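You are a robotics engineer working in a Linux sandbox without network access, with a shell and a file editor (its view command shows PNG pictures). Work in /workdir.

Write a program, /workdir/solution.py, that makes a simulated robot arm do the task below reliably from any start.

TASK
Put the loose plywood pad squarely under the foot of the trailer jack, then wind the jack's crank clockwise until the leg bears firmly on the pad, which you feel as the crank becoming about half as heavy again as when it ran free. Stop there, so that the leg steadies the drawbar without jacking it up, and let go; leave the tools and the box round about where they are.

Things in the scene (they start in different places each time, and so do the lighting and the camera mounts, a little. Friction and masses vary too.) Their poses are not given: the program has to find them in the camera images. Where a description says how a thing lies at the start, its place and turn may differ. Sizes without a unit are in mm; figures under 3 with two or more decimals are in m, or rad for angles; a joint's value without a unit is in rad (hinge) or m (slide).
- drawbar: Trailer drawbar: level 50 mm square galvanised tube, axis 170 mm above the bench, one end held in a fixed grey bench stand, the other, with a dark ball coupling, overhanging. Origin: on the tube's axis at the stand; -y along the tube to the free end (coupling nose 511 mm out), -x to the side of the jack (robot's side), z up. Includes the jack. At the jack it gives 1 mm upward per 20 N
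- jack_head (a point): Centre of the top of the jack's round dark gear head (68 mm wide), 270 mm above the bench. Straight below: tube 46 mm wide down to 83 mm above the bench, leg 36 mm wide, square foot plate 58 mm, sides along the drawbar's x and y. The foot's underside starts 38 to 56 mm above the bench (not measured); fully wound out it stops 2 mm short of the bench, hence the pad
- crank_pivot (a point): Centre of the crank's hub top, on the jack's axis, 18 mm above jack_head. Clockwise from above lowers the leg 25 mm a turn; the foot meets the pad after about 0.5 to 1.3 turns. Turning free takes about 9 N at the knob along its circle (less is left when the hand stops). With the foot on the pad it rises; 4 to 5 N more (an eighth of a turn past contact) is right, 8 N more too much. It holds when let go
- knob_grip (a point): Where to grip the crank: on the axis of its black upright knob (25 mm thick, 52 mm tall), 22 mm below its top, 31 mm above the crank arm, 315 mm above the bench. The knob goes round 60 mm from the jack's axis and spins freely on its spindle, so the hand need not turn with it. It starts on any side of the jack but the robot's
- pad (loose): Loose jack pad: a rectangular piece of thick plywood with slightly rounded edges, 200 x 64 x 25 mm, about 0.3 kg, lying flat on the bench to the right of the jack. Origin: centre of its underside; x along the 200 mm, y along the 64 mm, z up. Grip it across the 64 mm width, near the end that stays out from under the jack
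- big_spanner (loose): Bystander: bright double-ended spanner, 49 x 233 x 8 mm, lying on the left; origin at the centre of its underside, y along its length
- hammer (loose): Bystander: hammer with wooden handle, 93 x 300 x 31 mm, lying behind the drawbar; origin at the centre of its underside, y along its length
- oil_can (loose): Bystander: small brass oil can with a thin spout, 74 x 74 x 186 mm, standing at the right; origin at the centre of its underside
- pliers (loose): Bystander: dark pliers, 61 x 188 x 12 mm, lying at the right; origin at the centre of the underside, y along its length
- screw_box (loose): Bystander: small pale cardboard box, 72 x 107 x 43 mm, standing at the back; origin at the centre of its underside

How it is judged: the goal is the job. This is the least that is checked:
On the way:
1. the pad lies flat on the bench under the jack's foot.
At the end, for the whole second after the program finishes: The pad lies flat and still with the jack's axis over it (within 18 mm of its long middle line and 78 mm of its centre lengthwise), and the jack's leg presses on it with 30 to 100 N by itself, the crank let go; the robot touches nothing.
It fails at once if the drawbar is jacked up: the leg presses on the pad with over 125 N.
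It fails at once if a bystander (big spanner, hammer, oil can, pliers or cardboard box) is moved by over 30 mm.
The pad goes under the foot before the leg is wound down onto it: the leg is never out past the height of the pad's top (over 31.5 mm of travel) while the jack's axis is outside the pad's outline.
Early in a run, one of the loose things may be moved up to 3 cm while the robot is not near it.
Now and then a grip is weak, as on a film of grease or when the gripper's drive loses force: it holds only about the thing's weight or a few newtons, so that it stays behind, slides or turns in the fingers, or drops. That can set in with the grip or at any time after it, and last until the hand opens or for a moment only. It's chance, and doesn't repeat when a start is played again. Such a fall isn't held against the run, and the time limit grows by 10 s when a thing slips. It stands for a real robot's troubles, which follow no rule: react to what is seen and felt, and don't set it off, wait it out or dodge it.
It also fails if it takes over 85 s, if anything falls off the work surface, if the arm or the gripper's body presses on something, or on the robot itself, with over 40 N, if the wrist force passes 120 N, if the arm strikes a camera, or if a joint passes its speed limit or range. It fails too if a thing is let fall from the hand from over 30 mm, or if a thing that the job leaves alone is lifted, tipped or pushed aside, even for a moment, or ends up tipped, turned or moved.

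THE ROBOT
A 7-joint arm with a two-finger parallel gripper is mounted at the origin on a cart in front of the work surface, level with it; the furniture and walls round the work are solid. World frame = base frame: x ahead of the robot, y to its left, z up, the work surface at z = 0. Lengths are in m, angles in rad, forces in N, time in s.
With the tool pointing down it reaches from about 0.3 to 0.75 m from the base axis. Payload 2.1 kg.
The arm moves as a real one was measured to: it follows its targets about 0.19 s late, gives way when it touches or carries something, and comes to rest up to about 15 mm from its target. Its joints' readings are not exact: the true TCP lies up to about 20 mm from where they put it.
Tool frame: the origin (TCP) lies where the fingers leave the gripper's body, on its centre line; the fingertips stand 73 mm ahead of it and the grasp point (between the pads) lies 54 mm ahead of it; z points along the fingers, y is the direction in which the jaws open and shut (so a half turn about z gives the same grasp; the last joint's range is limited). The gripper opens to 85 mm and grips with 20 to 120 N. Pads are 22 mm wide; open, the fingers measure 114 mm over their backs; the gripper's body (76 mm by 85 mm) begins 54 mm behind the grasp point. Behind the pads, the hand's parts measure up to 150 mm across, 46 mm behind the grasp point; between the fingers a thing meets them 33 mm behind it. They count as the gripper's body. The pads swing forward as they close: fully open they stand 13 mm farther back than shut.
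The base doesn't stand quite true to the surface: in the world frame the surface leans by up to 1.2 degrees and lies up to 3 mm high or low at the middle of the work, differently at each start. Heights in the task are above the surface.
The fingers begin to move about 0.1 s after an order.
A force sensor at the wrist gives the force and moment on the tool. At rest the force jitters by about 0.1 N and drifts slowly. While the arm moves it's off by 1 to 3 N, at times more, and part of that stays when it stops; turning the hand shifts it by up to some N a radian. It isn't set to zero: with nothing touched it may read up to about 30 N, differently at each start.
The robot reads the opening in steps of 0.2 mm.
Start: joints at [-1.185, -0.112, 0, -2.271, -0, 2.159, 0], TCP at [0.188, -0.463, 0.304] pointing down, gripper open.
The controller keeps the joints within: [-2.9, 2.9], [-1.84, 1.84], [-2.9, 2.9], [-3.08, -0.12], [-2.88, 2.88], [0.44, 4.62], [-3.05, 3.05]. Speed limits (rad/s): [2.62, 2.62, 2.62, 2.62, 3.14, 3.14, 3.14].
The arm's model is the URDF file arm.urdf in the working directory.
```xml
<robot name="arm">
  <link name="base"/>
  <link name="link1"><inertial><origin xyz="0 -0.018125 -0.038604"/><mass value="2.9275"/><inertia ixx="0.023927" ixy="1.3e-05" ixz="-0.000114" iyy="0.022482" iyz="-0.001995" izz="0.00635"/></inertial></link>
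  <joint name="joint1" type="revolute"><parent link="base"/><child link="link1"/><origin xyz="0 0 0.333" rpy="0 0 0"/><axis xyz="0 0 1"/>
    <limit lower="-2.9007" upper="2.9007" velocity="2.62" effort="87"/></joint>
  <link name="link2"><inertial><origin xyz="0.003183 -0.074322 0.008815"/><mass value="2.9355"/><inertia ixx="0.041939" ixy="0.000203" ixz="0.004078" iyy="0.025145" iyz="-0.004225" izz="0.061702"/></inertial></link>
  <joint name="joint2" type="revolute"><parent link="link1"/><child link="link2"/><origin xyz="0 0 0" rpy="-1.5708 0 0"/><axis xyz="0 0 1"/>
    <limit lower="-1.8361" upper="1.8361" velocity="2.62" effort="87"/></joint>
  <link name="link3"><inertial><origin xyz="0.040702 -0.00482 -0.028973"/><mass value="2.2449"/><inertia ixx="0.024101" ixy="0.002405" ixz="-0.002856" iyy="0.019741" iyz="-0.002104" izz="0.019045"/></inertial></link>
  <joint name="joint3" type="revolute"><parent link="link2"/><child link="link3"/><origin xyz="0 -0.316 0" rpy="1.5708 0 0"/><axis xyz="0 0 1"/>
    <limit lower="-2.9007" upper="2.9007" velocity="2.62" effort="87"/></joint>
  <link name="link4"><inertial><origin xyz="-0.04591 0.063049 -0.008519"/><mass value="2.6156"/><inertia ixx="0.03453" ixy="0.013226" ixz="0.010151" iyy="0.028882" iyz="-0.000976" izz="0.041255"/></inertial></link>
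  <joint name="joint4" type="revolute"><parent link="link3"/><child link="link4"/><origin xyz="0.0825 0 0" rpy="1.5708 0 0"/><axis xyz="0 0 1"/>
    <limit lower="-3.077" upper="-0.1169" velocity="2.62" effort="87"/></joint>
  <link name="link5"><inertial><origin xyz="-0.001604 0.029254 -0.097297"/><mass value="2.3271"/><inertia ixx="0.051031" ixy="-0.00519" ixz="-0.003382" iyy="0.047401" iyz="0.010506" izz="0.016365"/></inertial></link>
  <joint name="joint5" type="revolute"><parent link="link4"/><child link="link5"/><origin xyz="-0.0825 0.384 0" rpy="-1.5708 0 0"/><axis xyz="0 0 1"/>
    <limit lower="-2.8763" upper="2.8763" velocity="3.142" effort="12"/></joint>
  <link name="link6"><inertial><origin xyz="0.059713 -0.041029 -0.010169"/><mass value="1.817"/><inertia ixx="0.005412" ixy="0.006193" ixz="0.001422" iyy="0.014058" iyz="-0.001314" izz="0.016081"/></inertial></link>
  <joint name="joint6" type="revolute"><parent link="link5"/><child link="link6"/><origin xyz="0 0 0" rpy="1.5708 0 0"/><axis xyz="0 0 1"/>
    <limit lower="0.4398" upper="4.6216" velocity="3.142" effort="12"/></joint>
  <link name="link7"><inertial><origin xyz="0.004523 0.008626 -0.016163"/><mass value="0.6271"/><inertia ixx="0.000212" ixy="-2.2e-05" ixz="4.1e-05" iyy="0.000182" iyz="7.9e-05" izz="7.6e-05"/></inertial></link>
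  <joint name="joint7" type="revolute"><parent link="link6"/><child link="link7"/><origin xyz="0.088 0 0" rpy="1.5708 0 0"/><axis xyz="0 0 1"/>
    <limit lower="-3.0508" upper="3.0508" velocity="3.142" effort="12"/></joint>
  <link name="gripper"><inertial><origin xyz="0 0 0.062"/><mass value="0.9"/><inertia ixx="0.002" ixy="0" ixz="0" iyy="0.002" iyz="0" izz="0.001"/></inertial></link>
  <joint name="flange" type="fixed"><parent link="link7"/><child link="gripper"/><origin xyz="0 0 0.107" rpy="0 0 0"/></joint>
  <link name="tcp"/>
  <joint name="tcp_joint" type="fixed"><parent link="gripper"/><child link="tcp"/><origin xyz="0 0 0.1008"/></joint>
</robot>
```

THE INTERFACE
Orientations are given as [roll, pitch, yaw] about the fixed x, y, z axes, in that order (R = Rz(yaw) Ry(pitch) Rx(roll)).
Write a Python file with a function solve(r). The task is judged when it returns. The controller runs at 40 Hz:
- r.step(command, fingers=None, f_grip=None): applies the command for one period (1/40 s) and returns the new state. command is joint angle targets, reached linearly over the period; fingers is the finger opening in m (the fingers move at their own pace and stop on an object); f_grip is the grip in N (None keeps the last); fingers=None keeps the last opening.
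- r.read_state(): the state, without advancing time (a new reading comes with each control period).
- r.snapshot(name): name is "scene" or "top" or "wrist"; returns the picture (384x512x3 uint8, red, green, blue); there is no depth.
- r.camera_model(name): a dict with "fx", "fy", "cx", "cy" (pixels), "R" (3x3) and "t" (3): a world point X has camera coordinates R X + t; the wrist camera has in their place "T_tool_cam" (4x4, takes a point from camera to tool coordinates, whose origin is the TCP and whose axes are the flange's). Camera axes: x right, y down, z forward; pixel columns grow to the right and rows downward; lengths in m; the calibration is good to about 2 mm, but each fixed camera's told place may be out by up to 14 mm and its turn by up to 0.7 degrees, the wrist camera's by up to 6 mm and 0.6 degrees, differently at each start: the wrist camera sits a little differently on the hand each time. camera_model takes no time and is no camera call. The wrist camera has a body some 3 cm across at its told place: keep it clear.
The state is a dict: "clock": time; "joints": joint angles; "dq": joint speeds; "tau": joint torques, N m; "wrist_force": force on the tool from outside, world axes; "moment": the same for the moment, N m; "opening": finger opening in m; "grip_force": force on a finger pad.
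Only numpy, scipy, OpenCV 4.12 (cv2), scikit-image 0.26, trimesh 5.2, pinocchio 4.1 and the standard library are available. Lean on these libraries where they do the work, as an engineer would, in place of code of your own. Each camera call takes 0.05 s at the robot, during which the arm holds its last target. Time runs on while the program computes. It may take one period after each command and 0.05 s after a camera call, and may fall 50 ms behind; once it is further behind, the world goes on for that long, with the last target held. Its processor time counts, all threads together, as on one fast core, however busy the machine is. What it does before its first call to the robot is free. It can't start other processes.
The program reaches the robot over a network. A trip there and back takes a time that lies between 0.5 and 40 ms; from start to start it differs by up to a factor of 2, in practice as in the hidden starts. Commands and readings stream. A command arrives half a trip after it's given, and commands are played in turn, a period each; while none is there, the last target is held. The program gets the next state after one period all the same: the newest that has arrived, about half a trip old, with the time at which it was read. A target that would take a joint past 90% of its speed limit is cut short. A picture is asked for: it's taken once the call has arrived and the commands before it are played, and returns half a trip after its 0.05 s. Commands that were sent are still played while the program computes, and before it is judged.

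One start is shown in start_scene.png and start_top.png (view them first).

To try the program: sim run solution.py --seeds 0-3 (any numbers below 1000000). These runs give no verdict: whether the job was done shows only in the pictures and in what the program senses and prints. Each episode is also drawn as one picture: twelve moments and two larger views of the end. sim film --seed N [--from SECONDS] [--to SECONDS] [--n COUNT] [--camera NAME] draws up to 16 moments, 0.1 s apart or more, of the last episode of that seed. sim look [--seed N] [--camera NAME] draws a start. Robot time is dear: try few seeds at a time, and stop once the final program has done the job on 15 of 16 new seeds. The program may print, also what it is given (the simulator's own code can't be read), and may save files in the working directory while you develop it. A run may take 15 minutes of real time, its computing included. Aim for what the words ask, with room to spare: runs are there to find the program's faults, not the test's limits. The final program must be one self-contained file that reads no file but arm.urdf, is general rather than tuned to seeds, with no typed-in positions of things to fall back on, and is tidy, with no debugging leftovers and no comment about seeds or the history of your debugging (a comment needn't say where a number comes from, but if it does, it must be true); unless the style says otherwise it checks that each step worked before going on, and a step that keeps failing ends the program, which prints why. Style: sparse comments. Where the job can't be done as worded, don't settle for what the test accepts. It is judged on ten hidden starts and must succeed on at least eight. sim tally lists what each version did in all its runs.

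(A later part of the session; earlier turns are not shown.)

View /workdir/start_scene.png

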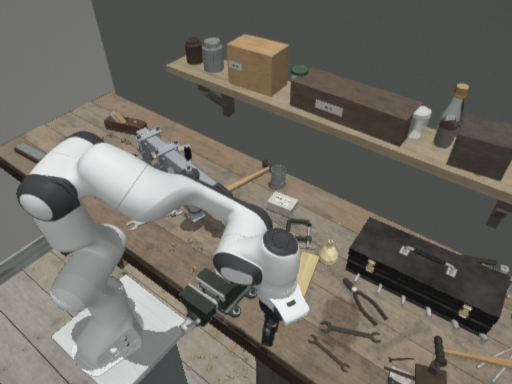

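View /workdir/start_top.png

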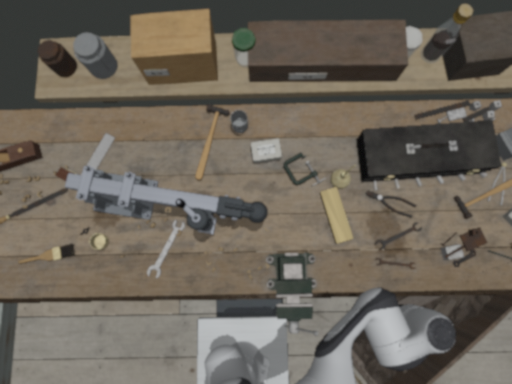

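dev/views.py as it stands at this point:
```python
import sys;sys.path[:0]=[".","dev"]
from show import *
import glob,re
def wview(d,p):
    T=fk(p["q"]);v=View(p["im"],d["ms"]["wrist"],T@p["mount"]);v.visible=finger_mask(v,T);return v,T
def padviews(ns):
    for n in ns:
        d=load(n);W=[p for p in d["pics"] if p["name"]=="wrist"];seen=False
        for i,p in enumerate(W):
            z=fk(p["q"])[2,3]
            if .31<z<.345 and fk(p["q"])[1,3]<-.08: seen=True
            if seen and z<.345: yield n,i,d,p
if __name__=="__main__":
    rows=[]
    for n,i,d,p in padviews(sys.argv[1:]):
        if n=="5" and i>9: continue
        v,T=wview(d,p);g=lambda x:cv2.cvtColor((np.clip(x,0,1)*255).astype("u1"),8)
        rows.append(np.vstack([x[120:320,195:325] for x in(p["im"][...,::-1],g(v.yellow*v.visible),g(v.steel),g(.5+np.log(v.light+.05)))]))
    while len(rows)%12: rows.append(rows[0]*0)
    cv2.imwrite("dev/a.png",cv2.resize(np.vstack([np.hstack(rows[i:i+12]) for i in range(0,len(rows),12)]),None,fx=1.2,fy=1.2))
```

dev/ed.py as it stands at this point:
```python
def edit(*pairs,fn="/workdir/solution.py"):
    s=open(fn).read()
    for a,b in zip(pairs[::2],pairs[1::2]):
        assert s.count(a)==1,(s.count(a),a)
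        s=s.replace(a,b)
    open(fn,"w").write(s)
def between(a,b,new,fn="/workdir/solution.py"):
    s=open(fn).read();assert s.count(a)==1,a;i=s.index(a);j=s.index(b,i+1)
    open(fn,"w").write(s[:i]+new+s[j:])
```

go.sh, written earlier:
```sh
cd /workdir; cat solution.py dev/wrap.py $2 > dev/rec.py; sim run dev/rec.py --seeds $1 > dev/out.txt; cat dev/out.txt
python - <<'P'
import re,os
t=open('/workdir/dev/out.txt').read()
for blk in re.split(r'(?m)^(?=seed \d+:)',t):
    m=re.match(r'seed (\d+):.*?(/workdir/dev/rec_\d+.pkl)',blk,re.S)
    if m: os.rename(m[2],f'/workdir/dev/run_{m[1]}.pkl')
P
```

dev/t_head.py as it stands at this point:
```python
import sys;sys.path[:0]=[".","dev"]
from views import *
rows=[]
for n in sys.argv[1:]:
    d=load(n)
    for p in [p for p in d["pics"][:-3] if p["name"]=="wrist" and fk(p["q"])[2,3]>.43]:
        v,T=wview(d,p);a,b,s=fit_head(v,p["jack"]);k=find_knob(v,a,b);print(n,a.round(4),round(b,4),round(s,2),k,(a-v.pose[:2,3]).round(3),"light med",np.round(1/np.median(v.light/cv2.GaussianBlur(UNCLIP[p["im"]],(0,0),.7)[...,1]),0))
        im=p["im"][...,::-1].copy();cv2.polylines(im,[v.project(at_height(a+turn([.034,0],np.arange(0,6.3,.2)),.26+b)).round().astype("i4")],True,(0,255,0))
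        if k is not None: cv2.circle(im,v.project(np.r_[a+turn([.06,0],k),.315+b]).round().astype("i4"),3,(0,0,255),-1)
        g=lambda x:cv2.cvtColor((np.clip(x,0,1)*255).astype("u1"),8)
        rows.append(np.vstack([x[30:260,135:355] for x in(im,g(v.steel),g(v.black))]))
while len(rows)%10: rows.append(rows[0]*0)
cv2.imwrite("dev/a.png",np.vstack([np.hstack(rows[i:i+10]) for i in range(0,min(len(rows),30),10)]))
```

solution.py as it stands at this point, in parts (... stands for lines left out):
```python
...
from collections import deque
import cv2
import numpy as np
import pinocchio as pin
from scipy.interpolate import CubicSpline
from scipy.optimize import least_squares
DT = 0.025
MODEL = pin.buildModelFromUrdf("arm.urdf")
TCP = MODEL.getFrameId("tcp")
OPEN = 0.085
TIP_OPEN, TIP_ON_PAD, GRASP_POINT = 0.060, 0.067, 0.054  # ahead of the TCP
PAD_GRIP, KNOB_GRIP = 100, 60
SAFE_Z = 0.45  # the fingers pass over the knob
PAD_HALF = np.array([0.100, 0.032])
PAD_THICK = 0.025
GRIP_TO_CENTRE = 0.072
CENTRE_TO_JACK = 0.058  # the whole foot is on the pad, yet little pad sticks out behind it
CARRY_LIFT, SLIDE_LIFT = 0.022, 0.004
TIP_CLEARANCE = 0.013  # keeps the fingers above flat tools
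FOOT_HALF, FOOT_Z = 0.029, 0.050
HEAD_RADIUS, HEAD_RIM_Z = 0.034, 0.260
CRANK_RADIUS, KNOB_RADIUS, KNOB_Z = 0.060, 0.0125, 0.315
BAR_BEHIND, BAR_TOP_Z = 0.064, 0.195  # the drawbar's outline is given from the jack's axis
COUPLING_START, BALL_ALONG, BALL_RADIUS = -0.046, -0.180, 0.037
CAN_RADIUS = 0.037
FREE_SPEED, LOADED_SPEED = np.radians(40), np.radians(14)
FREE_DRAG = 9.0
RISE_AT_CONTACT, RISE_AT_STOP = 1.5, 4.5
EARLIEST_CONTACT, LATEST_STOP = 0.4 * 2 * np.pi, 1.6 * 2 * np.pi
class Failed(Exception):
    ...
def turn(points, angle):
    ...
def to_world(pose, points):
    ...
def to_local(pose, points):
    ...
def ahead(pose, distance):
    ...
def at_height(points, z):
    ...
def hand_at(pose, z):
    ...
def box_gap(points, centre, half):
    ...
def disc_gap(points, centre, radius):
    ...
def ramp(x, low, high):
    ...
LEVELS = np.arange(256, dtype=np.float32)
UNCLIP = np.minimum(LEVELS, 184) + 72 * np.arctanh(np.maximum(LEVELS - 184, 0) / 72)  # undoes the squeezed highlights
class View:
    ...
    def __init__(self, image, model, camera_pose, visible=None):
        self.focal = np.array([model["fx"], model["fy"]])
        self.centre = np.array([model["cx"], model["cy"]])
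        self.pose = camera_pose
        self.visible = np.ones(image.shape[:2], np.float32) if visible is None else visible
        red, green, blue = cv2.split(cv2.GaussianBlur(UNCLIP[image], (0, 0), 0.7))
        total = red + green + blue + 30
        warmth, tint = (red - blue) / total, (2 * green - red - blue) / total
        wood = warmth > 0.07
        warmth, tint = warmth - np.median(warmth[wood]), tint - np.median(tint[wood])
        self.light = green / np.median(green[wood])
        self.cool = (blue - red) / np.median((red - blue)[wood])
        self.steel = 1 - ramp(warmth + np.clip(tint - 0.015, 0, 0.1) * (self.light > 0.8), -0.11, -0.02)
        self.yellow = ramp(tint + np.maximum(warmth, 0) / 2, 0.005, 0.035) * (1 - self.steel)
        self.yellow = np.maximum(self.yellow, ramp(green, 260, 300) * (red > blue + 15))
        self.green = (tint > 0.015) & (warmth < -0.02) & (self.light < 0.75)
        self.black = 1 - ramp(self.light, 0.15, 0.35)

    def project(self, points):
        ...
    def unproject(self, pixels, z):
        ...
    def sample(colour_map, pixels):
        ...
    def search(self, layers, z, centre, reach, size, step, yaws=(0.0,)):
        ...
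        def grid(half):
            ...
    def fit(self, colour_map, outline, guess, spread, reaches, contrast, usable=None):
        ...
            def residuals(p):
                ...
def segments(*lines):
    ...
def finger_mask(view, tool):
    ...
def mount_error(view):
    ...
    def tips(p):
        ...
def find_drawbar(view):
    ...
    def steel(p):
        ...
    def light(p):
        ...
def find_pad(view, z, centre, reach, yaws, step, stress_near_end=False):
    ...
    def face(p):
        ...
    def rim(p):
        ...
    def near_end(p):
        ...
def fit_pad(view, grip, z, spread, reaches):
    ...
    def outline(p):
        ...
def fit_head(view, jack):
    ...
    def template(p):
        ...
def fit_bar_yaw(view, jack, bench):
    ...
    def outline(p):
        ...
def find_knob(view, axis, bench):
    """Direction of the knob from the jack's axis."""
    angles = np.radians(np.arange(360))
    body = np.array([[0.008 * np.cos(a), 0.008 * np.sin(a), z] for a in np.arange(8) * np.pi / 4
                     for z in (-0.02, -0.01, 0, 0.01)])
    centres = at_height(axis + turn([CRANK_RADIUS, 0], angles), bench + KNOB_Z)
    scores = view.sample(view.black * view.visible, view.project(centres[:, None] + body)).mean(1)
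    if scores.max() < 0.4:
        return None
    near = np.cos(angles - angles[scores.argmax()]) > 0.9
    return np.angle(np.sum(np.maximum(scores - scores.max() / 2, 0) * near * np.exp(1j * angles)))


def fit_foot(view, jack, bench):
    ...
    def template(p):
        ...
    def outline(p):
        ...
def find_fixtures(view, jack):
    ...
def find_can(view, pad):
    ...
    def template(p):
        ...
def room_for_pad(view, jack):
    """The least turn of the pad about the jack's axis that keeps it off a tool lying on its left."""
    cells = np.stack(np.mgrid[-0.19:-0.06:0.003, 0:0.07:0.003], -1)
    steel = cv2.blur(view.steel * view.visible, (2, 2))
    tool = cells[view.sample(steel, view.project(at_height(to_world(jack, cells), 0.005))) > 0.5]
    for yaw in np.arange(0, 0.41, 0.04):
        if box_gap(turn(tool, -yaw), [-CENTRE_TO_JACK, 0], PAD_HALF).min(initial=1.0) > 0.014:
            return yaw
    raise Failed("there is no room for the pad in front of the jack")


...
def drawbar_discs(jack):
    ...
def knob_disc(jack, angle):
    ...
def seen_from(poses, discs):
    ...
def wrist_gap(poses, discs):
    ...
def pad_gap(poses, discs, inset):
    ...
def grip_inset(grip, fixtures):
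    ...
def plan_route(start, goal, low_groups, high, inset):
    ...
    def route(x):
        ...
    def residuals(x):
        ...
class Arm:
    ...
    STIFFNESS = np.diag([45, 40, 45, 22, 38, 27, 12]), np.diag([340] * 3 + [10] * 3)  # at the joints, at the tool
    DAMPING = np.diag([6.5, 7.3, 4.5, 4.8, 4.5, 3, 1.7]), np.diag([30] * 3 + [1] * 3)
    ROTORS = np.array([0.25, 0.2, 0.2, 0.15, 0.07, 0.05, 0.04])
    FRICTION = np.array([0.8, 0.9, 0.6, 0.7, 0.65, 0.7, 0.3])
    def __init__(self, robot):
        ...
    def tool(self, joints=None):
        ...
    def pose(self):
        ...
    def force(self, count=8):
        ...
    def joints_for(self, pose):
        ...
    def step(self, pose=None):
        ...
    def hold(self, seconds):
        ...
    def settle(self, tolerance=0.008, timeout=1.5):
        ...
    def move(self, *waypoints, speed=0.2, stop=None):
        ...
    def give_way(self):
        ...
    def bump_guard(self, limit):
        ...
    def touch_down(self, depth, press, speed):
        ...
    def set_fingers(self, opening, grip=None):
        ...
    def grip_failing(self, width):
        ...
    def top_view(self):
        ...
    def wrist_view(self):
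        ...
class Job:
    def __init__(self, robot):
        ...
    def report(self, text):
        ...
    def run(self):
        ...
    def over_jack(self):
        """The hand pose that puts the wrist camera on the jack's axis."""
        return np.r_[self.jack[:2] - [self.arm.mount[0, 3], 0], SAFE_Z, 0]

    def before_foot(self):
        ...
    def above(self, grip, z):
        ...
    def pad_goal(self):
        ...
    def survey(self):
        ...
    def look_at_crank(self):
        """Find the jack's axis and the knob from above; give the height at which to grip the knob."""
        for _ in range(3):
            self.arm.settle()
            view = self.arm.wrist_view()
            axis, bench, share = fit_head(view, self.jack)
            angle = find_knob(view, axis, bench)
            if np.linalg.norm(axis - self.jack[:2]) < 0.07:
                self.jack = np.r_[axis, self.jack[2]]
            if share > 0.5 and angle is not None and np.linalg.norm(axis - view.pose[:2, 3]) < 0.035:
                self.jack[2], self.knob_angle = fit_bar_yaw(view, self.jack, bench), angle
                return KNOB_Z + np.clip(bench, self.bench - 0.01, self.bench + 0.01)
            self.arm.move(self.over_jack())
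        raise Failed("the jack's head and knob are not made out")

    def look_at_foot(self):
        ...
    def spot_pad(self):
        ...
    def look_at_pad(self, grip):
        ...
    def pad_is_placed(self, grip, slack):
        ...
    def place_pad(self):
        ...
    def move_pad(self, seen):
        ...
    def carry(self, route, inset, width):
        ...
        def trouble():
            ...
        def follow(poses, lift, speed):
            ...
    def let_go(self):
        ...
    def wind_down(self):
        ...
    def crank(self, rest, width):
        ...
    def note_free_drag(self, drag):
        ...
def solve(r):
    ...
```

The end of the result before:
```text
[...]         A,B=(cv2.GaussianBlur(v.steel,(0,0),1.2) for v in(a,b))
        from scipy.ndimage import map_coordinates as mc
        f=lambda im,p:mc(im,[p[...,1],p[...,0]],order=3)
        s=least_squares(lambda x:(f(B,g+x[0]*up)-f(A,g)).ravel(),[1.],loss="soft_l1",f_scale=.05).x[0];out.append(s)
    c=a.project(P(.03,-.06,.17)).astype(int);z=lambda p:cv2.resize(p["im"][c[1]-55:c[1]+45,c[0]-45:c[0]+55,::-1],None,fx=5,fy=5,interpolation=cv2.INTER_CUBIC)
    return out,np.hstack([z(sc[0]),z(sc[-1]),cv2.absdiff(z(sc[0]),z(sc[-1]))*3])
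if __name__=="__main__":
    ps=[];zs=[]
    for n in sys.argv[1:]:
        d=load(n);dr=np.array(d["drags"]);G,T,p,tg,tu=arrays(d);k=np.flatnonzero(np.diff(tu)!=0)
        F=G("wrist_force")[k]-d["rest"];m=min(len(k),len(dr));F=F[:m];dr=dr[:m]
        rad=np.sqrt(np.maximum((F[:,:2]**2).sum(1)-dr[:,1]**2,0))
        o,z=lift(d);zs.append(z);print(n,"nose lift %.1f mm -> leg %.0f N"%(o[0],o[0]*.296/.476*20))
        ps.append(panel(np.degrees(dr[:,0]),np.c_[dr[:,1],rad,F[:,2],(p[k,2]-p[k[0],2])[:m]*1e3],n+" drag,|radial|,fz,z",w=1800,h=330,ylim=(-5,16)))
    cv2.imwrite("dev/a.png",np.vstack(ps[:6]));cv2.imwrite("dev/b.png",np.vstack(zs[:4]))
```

```bash
cd /workdir && cat > dev/t_ring.py <<'E'
import sys;sys.path[:0]=[".","dev"]
from views import *
ps=[]
for n in sys.argv[1:]:
    d=load(n)
    for p in [p for p in d["pics"][:-3] if p["name"]=="wrist" and fk(p["q"])[2,3]>.43][:2]:
        v,T=wview(d,p);axis,bench,s=fit_head(v,p["jack"])
        angles = np.radians(np.arange(360))
        body = np.array([[0.008 * np.cos(a), 0.008 * np.sin(a), z] for a in np.arange(8) * np.pi / 4 for z in (-0.02, -0.01, 0, 0.01)])
        centres = at_height(axis + turn([CRANK_RADIUS, 0], angles), bench + KNOB_Z)
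        px=v.project(centres[:, None] + body);L=v.sample(v.light,px);V=v.sample(v.visible,px)
        L=np.where(V>.5,L,1)
        print(n,"floor %.2f"%np.percentile(L,1),"min mean %.2f at %d"%(L.mean(1).min(),L.mean(1).argmin()),"median %.2f"%np.median(L))
        ps.append(panel(np.degrees(angles),np.c_[L.mean(1),np.percentile(L,30,axis=1),V.mean(1)],n,w=450,h=220,ylim=(0,1.5)))
while len(ps)%4: ps.append(ps[0]*0)
cv2.imwrite("dev/a.png",np.vstack([np.hstack(ps[i:i+4]) for i in range(0,len(ps),4)]))
E
python dev/t_ring.py 1 11 3 5 7 10 102 105 110 145
```

View /workdir/dev/a.png

```text
1 floor 0.25 min mean 0.34 at 66 median 0.96
1 floor 0.24 min mean 0.34 at 65 median 0.92
11 floor 0.09 min mean 0.28 at 15 median 0.85
11 floor 0.11 min mean 0.47 at 13 median 0.94
3 floor 0.10 min mean 0.19 at 108 median 0.96
5 floor 0.05 min mean 0.19 at 104 median 0.92
5 floor 0.05 min mean 0.15 at 100 median 0.83
7 floor 0.07 min mean 0.13 at 342 median 0.78
7 floor 0.07 min mean 0.16 at 342 median 0.62
10 floor 0.10 min mean 0.21 at 7 median 0.94
10 floor 0.10 min mean 0.25 at 5 median 0.90
102 floor 0.10 min mean 0.22 at 332 median 0.86
102 floor 0.11 min mean 0.24 at 331 median 0.87
105 floor 0.07 min mean 0.22 at 39 median 0.86
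105 floor 0.07 min mean 0.35 at 34 median 0.90
110 floor 0.11 min mean 0.26 at 299 median 1.09
110 floor 0.11 min mean 0.28 at 304 median 0.99
145 floor 0.06 min mean 0.28 at 278 median 1.01
145 floor 0.07 min mean 0.38 at 286 median 0.93
```

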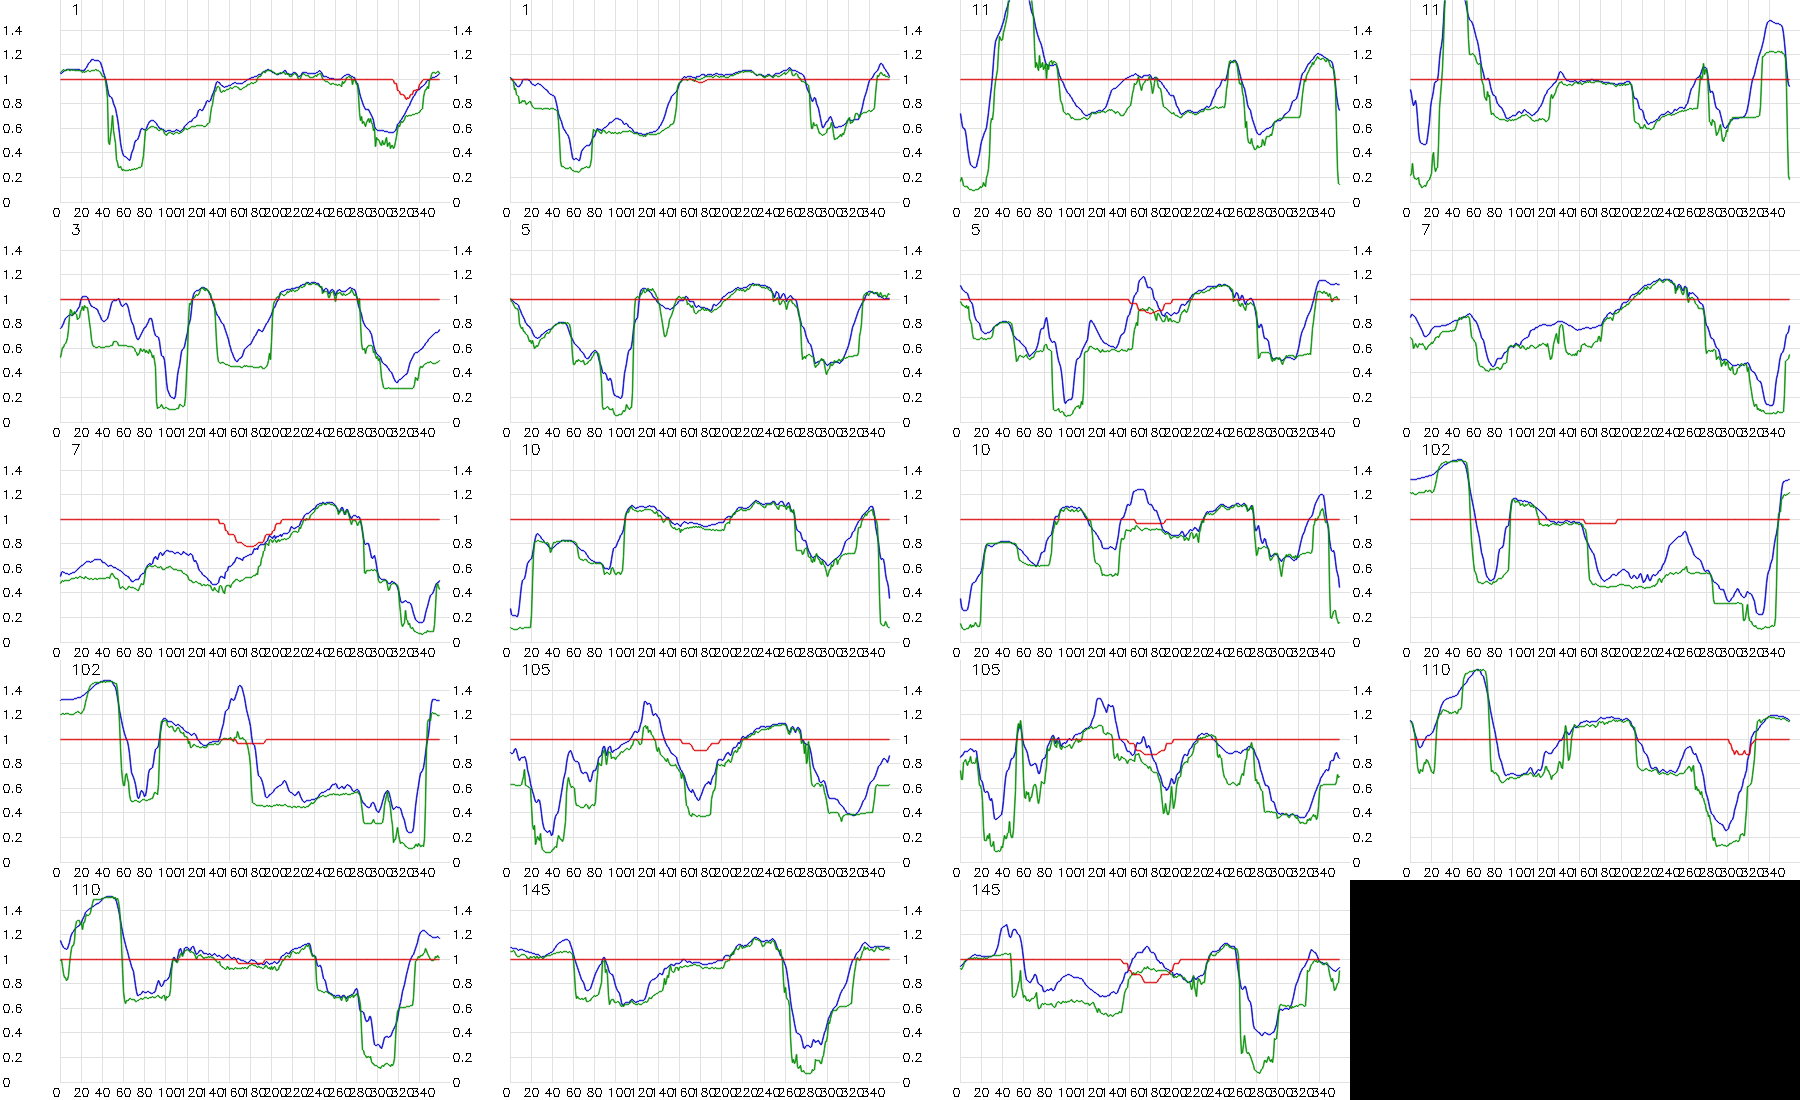

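```bash
cd /workdir && python - <<'E'
import sys;sys.path.insert(0,"dev")
from ed import *
edit('''        self.black = 1 - ramp(self.light, 0.15, 0.35)
''','',
'''    scores = view.sample(view.black * view.visible, view.project(centres[:, None] + body)).mean(1)
    if scores.max() < 0.4:
''','''    light = view.sample(np.where(view.visible, view.light, 1), view.project(centres[:, None] + body))
    black = np.percentile(light, 1)  # glare lifts it
    scores = 1 - ramp(light - black, 0.06, 0.24).mean(1)
    if black > 0.5 or scores.max() < 0.4:
''',
'0.005))) > 0.5]','0.005))) > 0.35]')
edit("g(v.black)","g(v.light)",fn="dev/t_head.py")
E
python dev/t_head.py 1 11 5 7 10 102 105 110 145; cp dev/a.png dev/z.png; OMP_NUM_THREADS=1 python dev/t_top.py | awk '{print $4,$5}' | sort | awk '$1!="0.0"'
```

View /workdir/dev/z.png

```text
1 [0.6175 0.0768] 0.0113 0.87 1.1250260859098975 [ 0.03  -0.034] light med 189.0
1 [0.6166 0.0759] 0.0072 1.0 1.0950458916932078 [-0.001 -0.004] light med 190.0
1 [0.6163 0.0802] 0.0043 1.0 1.096698571126958 [-0.    -0.007] light med 190.0
11 [0.5238 0.0672] -0.0008 1.0 0.2203207120925558 [ 0.037 -0.009] light med 153.0
11 [0.5205 0.0651] -0.001 1.0 0.22161149119333423 [-0.001 -0.002] light med 154.0
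11 [0.5206 0.0651] -0.001 1.0 0.22477033270836663 [-0.007 -0.002] light med 155.0
11 [0.5206 0.0651] -0.0009 0.88 -2.4955460950396517 [ 0. -0.] light med 155.0
11 [0.5205 0.0657] 0.001 1.0 0.37754997516502947 [ 0.001 -0.002] light med 154.0
5 [0.5574 0.0649] 0.0048 0.88 1.785636294583256 [ 0.01  -0.011] light med 185.0
5 [0.5635 0.0635] 0.0041 0.88 1.7698400461802084 [-0.005 -0.006] light med 190.0
7 [0.5579 0.0961] 0.011 1.0 -0.3454068532984491 [ 0.012 -0.018] light med 184.0
7 [0.559  0.0975] 0.0055 1.0 -0.3268513475550748 [-0.007 -0.015] light med 190.0
10 [0.5248 0.0031] 0.0073 1.0 0.0812541749853469 [ 0.019 -0.024] light med 166.0
10 [0.5229 0.0066] 0.0059 1.0 0.08979162807584262 [-0.003 -0.012] light med 169.0
102 [0.4933 0.0453] 0.0003 1.0 -0.5013289297326218 [-0.004 -0.023] light med 177.0
102 [0.4978 0.0463] 0.0021 1.0 -0.5055918625931026 [-0.004 -0.011] light med 180.0
105 [0.5436 0.1667] 0.0099 1.0 0.6404805292877855 [-0.002 -0.024] light med 176.0
105 [0.5467 0.1618] 0.0059 1.0 0.6141985443153131 [-0.004 -0.007] light med 190.0
110 [0.5548 0.0978] 0.0116 0.95 -1.0481650711928818 [ 0.041 -0.018] light med 165.0
110 [0.5544 0.0975] 0.0114 0.98 -1.0078564156033487 [-0.001 -0.004] light med 170.0
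110 [0.5529 0.0974] 0.006 0.97 None [-0.011 -0.006] light med 171.0
145 [ 0.522  -0.0028] 0.0084 0.95 -1.3748710944413896 [ 0.022 -0.019] light med 161.0
145 [ 0.5212 -0.0032] 0.0075 0.92 -1.356187688010532 [-0.007 -0.002] light med 165.0
-0.25 0.439
0.04 159
0.24 105
```

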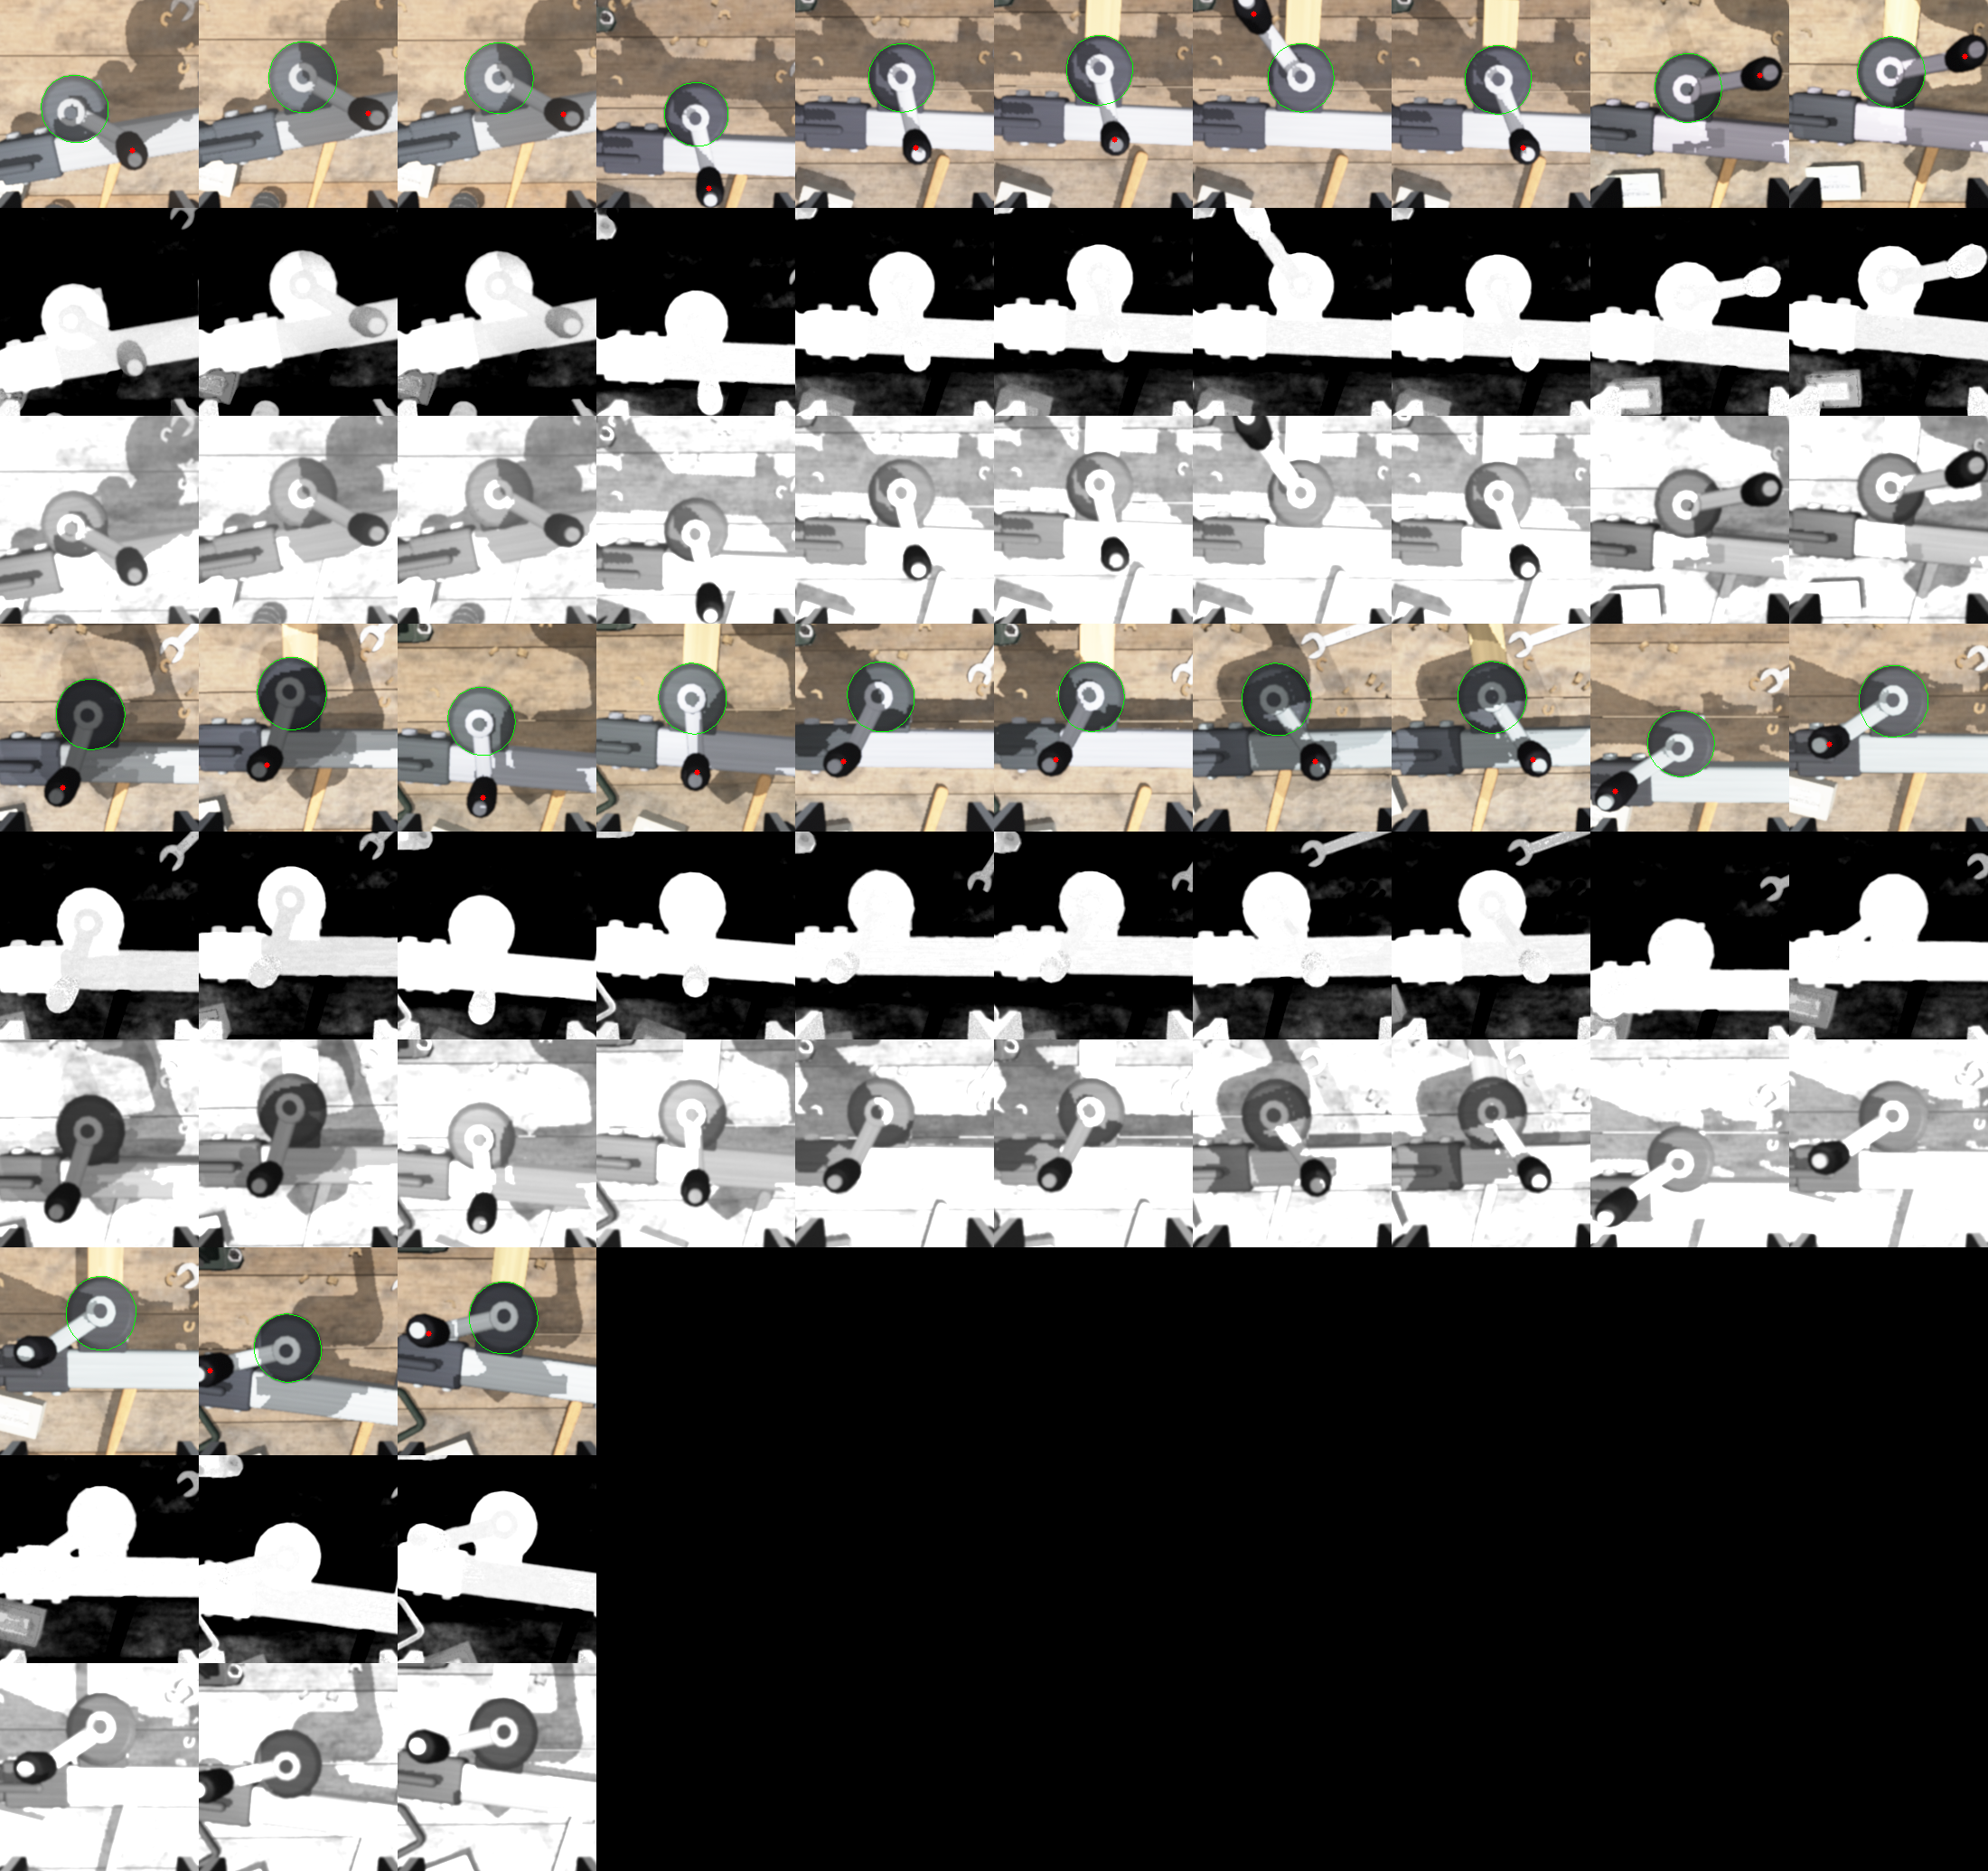

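```bash
cd /workdir && cat > dev/t_ring2.py <<'E'
import sys;sys.path[:0]=[".","dev"]
from views import *
for n in sys.argv[1:]:
    d=load(n)
    for p in [p for p in d["pics"][:-3] if p["name"]=="wrist" and fk(p["q"])[2,3]>.43]:
        v,T=wview(d,p);axis,bench,s=fit_head(v,p["jack"])
        angles = np.radians(np.arange(360))
        body = np.array([[0.008 * np.cos(a), 0.008 * np.sin(a), z] for a in np.arange(8) * np.pi / 4 for z in (-0.02, -0.01, 0, 0.01)])
        centres = at_height(axis + turn([CRANK_RADIUS, 0], angles), bench + KNOB_Z)
        px=v.project(centres[:, None] + body);L=v.sample(np.where(v.visible,v.light,1),px)
        b=np.percentile(L,1);sc=1-ramp(L-b,.06,.24).mean(1);k=sc.argmax();far=np.cos(angles-angles[k])<.8
        print(n,"floor %.3f best %.2f at %d second %.2f"%(b,sc.max(),k,sc[far].max()),np.sort(L[k]).round(2)[::4], px[k].mean(0).round())
E
python dev/t_ring2.py 1 11 3 5 7 10 102 105 110 145
```

```text
1 floor 0.253 best 0.82 at 65 second 0.19 [0.25 0.25 0.26 0.26 0.27 0.28 0.34 0.66] [281. 193.]
1 floor 0.241 best 0.80 at 66 second 0.11 [0.23 0.23 0.25 0.26 0.27 0.29 0.33 0.72] [322. 150.]
1 floor 0.242 best 0.80 at 66 second 0.11 [0.23 0.24 0.25 0.26 0.27 0.29 0.32 0.74] [319. 151.]
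11 floor 0.095 best 0.80 at 11 second 0.02 [0.09 0.09 0.1  0.1  0.12 0.14 0.2  0.78] [257. 236.]
11 floor 0.106 best 0.67 at 12 second 0.00 [0.09 0.1  0.11 0.15 0.17 0.19 0.83 1.6 ] [267. 192.]
11 floor 0.091 best 0.64 at 12 second 0.12 [0.09 0.1  0.13 0.15 0.17 0.19 0.55 1.08] [266. 183.]
11 floor 0.114 best 0.79 at 216 second 0.00 [0.08 0.08 0.13 0.14 0.14 0.2  0.22 1.05] [204.  45.]
11 floor 0.101 best 0.66 at 24 second 0.00 [0.09 0.1  0.11 0.15 0.17 0.21 0.74 1.62] [283. 190.]
3 floor 0.100 best 0.82 at 107 second 0.30 [0.1  0.1  0.1  0.1  0.11 0.12 0.16 0.55] [325. 125.]
5 floor 0.050 best 0.77 at 102 second 0.04 [0.04 0.05 0.05 0.06 0.1  0.11 0.18 0.72] [321. 113.]
5 floor 0.043 best 0.79 at 103 second 0.09 [0.04 0.05 0.05 0.06 0.08 0.11 0.14 0.7 ] [327.  90.]
7 floor 0.065 best 0.85 at 342 second 0.08 [0.06 0.06 0.07 0.07 0.07 0.09 0.11 0.35] [207. 210.]
7 floor 0.000 best 0.70 at 342 second 0.22 [0.06 0.06 0.06 0.07 0.08 0.1  0.15 0.48] [211. 185.]
10 floor 0.102 best 0.86 at 6 second 0.00 [0.09 0.1  0.1  0.11 0.11 0.12 0.14 0.76] [231. 220.]
10 floor 0.097 best 0.77 at 5 second 0.03 [0.09 0.09 0.1  0.11 0.12 0.14 0.2  0.79] [246. 192.]
102 floor 0.103 best 0.80 at 332 second 0.11 [0.1  0.1  0.11 0.11 0.12 0.12 0.19 0.72] [190. 181.]
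102 floor 0.105 best 0.77 at 332 second 0.08 [0.1  0.1  0.11 0.11 0.12 0.13 0.2  0.72] [205. 180.]
105 floor 0.060 best 0.69 at 37 second 0.09 [0.06 0.06 0.07 0.09 0.11 0.18 0.38 0.62] [270. 180.]
105 floor 0.057 best 0.64 at 34 second 0.12 [0.06 0.06 0.08 0.09 0.11 0.22 0.29 1.22] [289. 179.]
110 floor 0.115 best 0.85 at 299 second 0.00 [0.1  0.11 0.12 0.14 0.14 0.16 0.2  0.3 ] [163. 212.]
110 floor 0.106 best 0.74 at 304 second 0.03 [0.09 0.1  0.13 0.13 0.15 0.19 0.27 0.96] [182. 164.]
110 floor 0.000 best 0.38 at 173 second 0.37 [0.   0.   0.   0.77 0.9  0.91 0.96 1.36] [256.   3.]
145 floor 0.062 best 0.71 at 279 second 0.00 [0.06 0.06 0.07 0.08 0.11 0.19 0.23 0.99] [149. 161.]
145 floor 0.000 best 0.51 at 283 second 0.19 [0.05 0.06 0.07 0.09 0.16 0.19 0.43 1.59] [171. 126.]
```

```bash
cd /workdir && python - <<'E'
import sys;sys.path.insert(0,"dev")
from ed import *
edit('''light = view.sample(np.where(view.visible, view.light, 1), view.project(centres[:, None] + body))''',
'''light = 1 + view.sample((view.light - 1) * view.visible, view.project(centres[:, None] + body))''',
'''        """The hand pose that puts the wrist camera on the jack's axis."""
        return np.r_[self.jack[:2] - [self.arm.mount[0, 3], 0], SAFE_Z, 0]''',
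'''        """The hand pose from which the wrist camera sees the knob's whole circle."""
        return np.r_[self.jack[:2] - [self.arm.mount[0, 3] + 0.01, 0], SAFE_Z, 0]''',
'np.linalg.norm(axis - view.pose[:2, 3]) < 0.035','np.linalg.norm(axis - view.pose[:2, 3]) < 0.04')
edit("L=v.sample(np.where(v.visible,v.light,1),px)","L=1+v.sample((v.light-1)*v.visible,px)",fn="dev/t_ring2.py")
E
python dev/t_ring2.py 1 11 3 5 7 10 102 105 110 145 | cut -c1-48; python dev/lift.py 11; python dev/zoom.py 11; ls -la dev/*.png; cat dev/zoom.py
```

```text
1 floor 0.253 best 0.82 at 65 second 0.19 [0.25 
1 floor 0.241 best 0.80 at 66 second 0.11 [0.23 
1 floor 0.242 best 0.80 at 66 second 0.11 [0.23 
11 floor 0.095 best 0.80 at 11 second 0.02 [0.09
11 floor 0.106 best 0.67 at 12 second 0.00 [0.09
11 floor 0.116 best 0.68 at 13 second 0.00 [0.1 
11 floor 0.114 best 0.79 at 216 second 0.00 [0.0
11 floor 0.101 best 0.66 at 24 second 0.00 [0.09
3 floor 0.100 best 0.82 at 107 second 0.30 [0.1 
5 floor 0.050 best 0.77 at 102 second 0.04 [0.04
5 floor 0.047 best 0.80 at 103 second 0.02 [0.04
7 floor 0.065 best 0.85 at 342 second 0.08 [0.06
7 floor 0.065 best 0.79 at 341 second 0.01 [0.06
10 floor 0.102 best 0.86 at 6 second 0.00 [0.09 
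10 floor 0.099 best 0.77 at 5 second 0.00 [0.09 
102 floor 0.104 best 0.80 at 332 second 0.11 [0.
102 floor 0.108 best 0.77 at 332 second 0.09 [0.
105 floor 0.066 best 0.69 at 37 second 0.03 [0.0
105 floor 0.070 best 0.66 at 38 second 0.03 [0.0
110 floor 0.115 best 0.85 at 299 second 0.00 [0.
110 floor 0.110 best 0.75 at 304 second 0.00 [0.
110 floor 0.133 best 0.74 at 303 second 0.00 [0.
145 floor 0.062 best 0.71 at 279 second 0.00 [0.
145 floor 0.065 best 0.64 at 283 second 0.01 [0.
11 nose lift 3.6 mm -> leg 45 N
-rw-r--r-- 1 agent agent  206468 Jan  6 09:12 dev/a.png
-rw-r--r-- 1 agent agent  740010 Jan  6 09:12 dev/b.png
-rw-r--r-- 1 agent agent 3348626 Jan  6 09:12 dev/c.png
-rw-r--r-- 1 agent agent 3258841 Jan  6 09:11 dev/z.png
import sys;sys.path[:0]=[".","dev"]
from show import *
ps=[]
for n in sys.argv[1:]:
    d=load(n);G,T,p,tg,tu=arrays(d);t=G("clock");f=G("wrist_force");k=np.flatnonzero(np.diff(tu)!=0);c=d["jack"][:2]
    a=np.unwrap(np.arctan2(*(p[:,:2]-c).T[::-1]));aim=np.unwrap(np.arctan2(*(tg[:,:2]-c).T[::-1]));dr=turn((f-d["rest"])[:,:2],-a)[:,1];row=[]
    for s in(slice(k[0]-15,k[0]+80),slice(k[-1]-60,k[-1]+35)):
        ref=a[k[-1]] if s.start>k[0] else a[k[0]];aim2=aim+2*np.pi*np.round((a-aim)/2/np.pi)
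        row.append(panel(t[s],np.c_[dr[s],np.degrees(ref-a[s])/2,np.degrees(ref-aim2[s])/2,G("opening")[s]*100],n+" drag, angle/2, aim/2, opening",w=600,h=420,ylim=(-12,18)))
    s=t<t[k[0]]-3;row.append(panel(t[s],np.c_[f[s]-f[0],tg[s,2]*30],"force, z",w=900,h=420,ylim=(-8,16)));ps.append(np.hstack(row))
cv2.imwrite("dev/a.png",np.vstack(ps))
```

View /workdir/dev/a.png

```bash
cd /workdir && bash dev/go.sh 1
```

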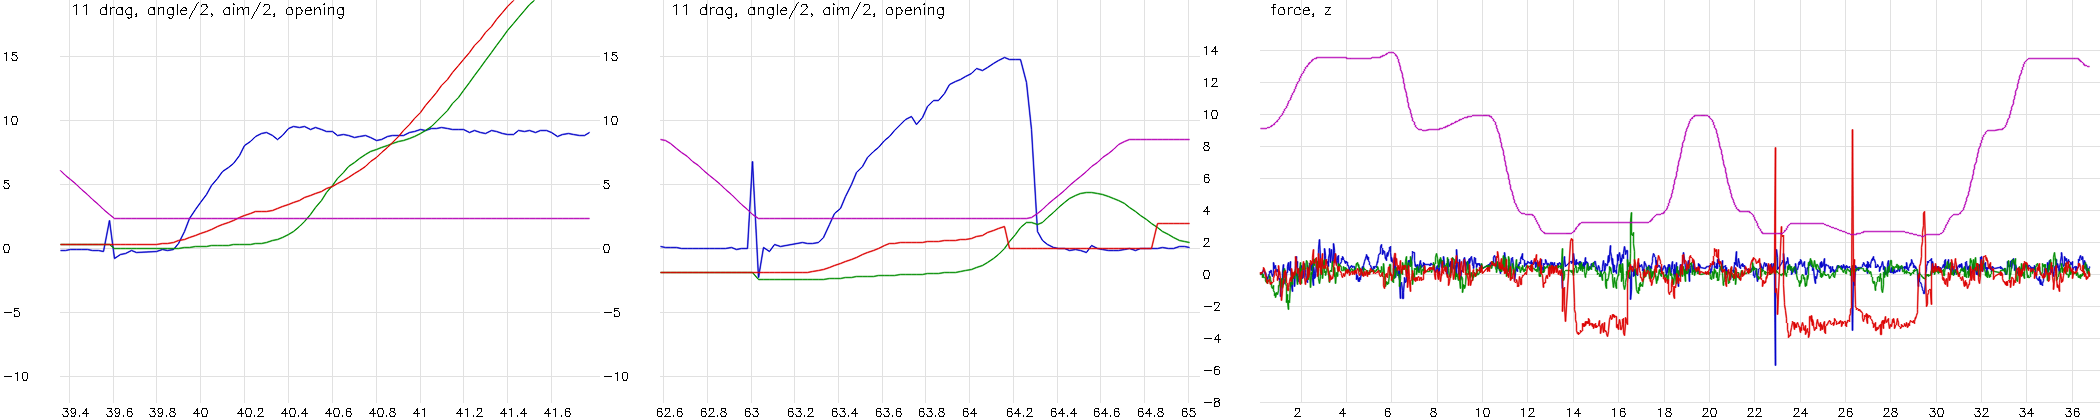

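```text
seed 1: ran (44.65 s, 0.44 s of it while the program computed)
  peaks (forces smoothed over 0.04 s; joint_speed as a share of its limit): {'wrist_N': 18.48, 'joint_speed': 0.49}
  printed:
      7.7 s  jack found at [0.617 0.084 0.177]
     23.7 s  the jack's axis is 58 mm along the pad and 0.6 mm across it, 0.1 degrees off square
     41.3 s  stopped after 1.09 turns: the crank's drag rose from 9.4 N to 14.2 N
     43.1 s  done
    /workdir/dev/rec_1799226810034670585.pkl
seed 1 drawn, picture: /workdir/pics/film_27_1.png
1 run
```

View /workdir/pics/film_27_1.png

```bash
cd /workdir && python dev/lift.py 1; awk 'length>125{print FILENAME":"FNR": "length}' solution.py; python -m pyflakes solution.py 2>&1 | head; python - <<'E'
import re,collections
s=open('/workdir/solution.py').read()
c=collections.Counter(re.findall(r'[A-Za-z_]\w+',re.sub(r'"""[\s\S]*?"""|#.*','',s)))
print([n for n in re.findall(r'def (\w+)|\b([A-Z][A-Z_]{2,})\b',s) for n in n if n and c[n]==1])
E
```

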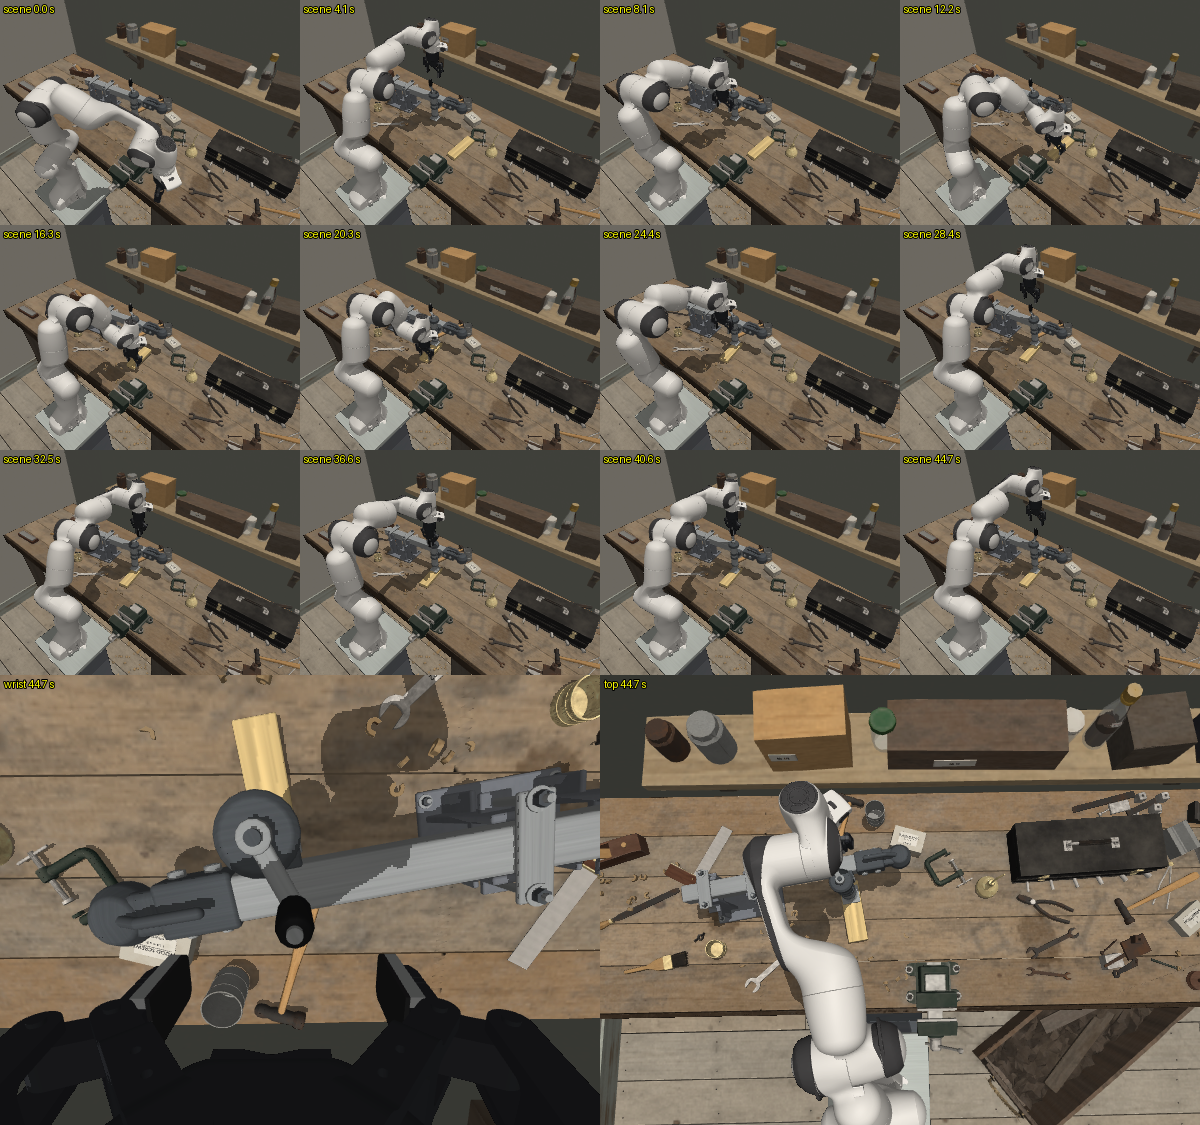

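```text
1 nose lift 3.1 mm -> leg 39 N
solution.py:241: 130
solution.py:265: 129
solution.py:417: 131
['INTER_LINEAR', 'TM_CCORR', 'MORPH_OPEN', 'RETR_EXTERNAL', 'CHAIN_APPROX_NONE']
```

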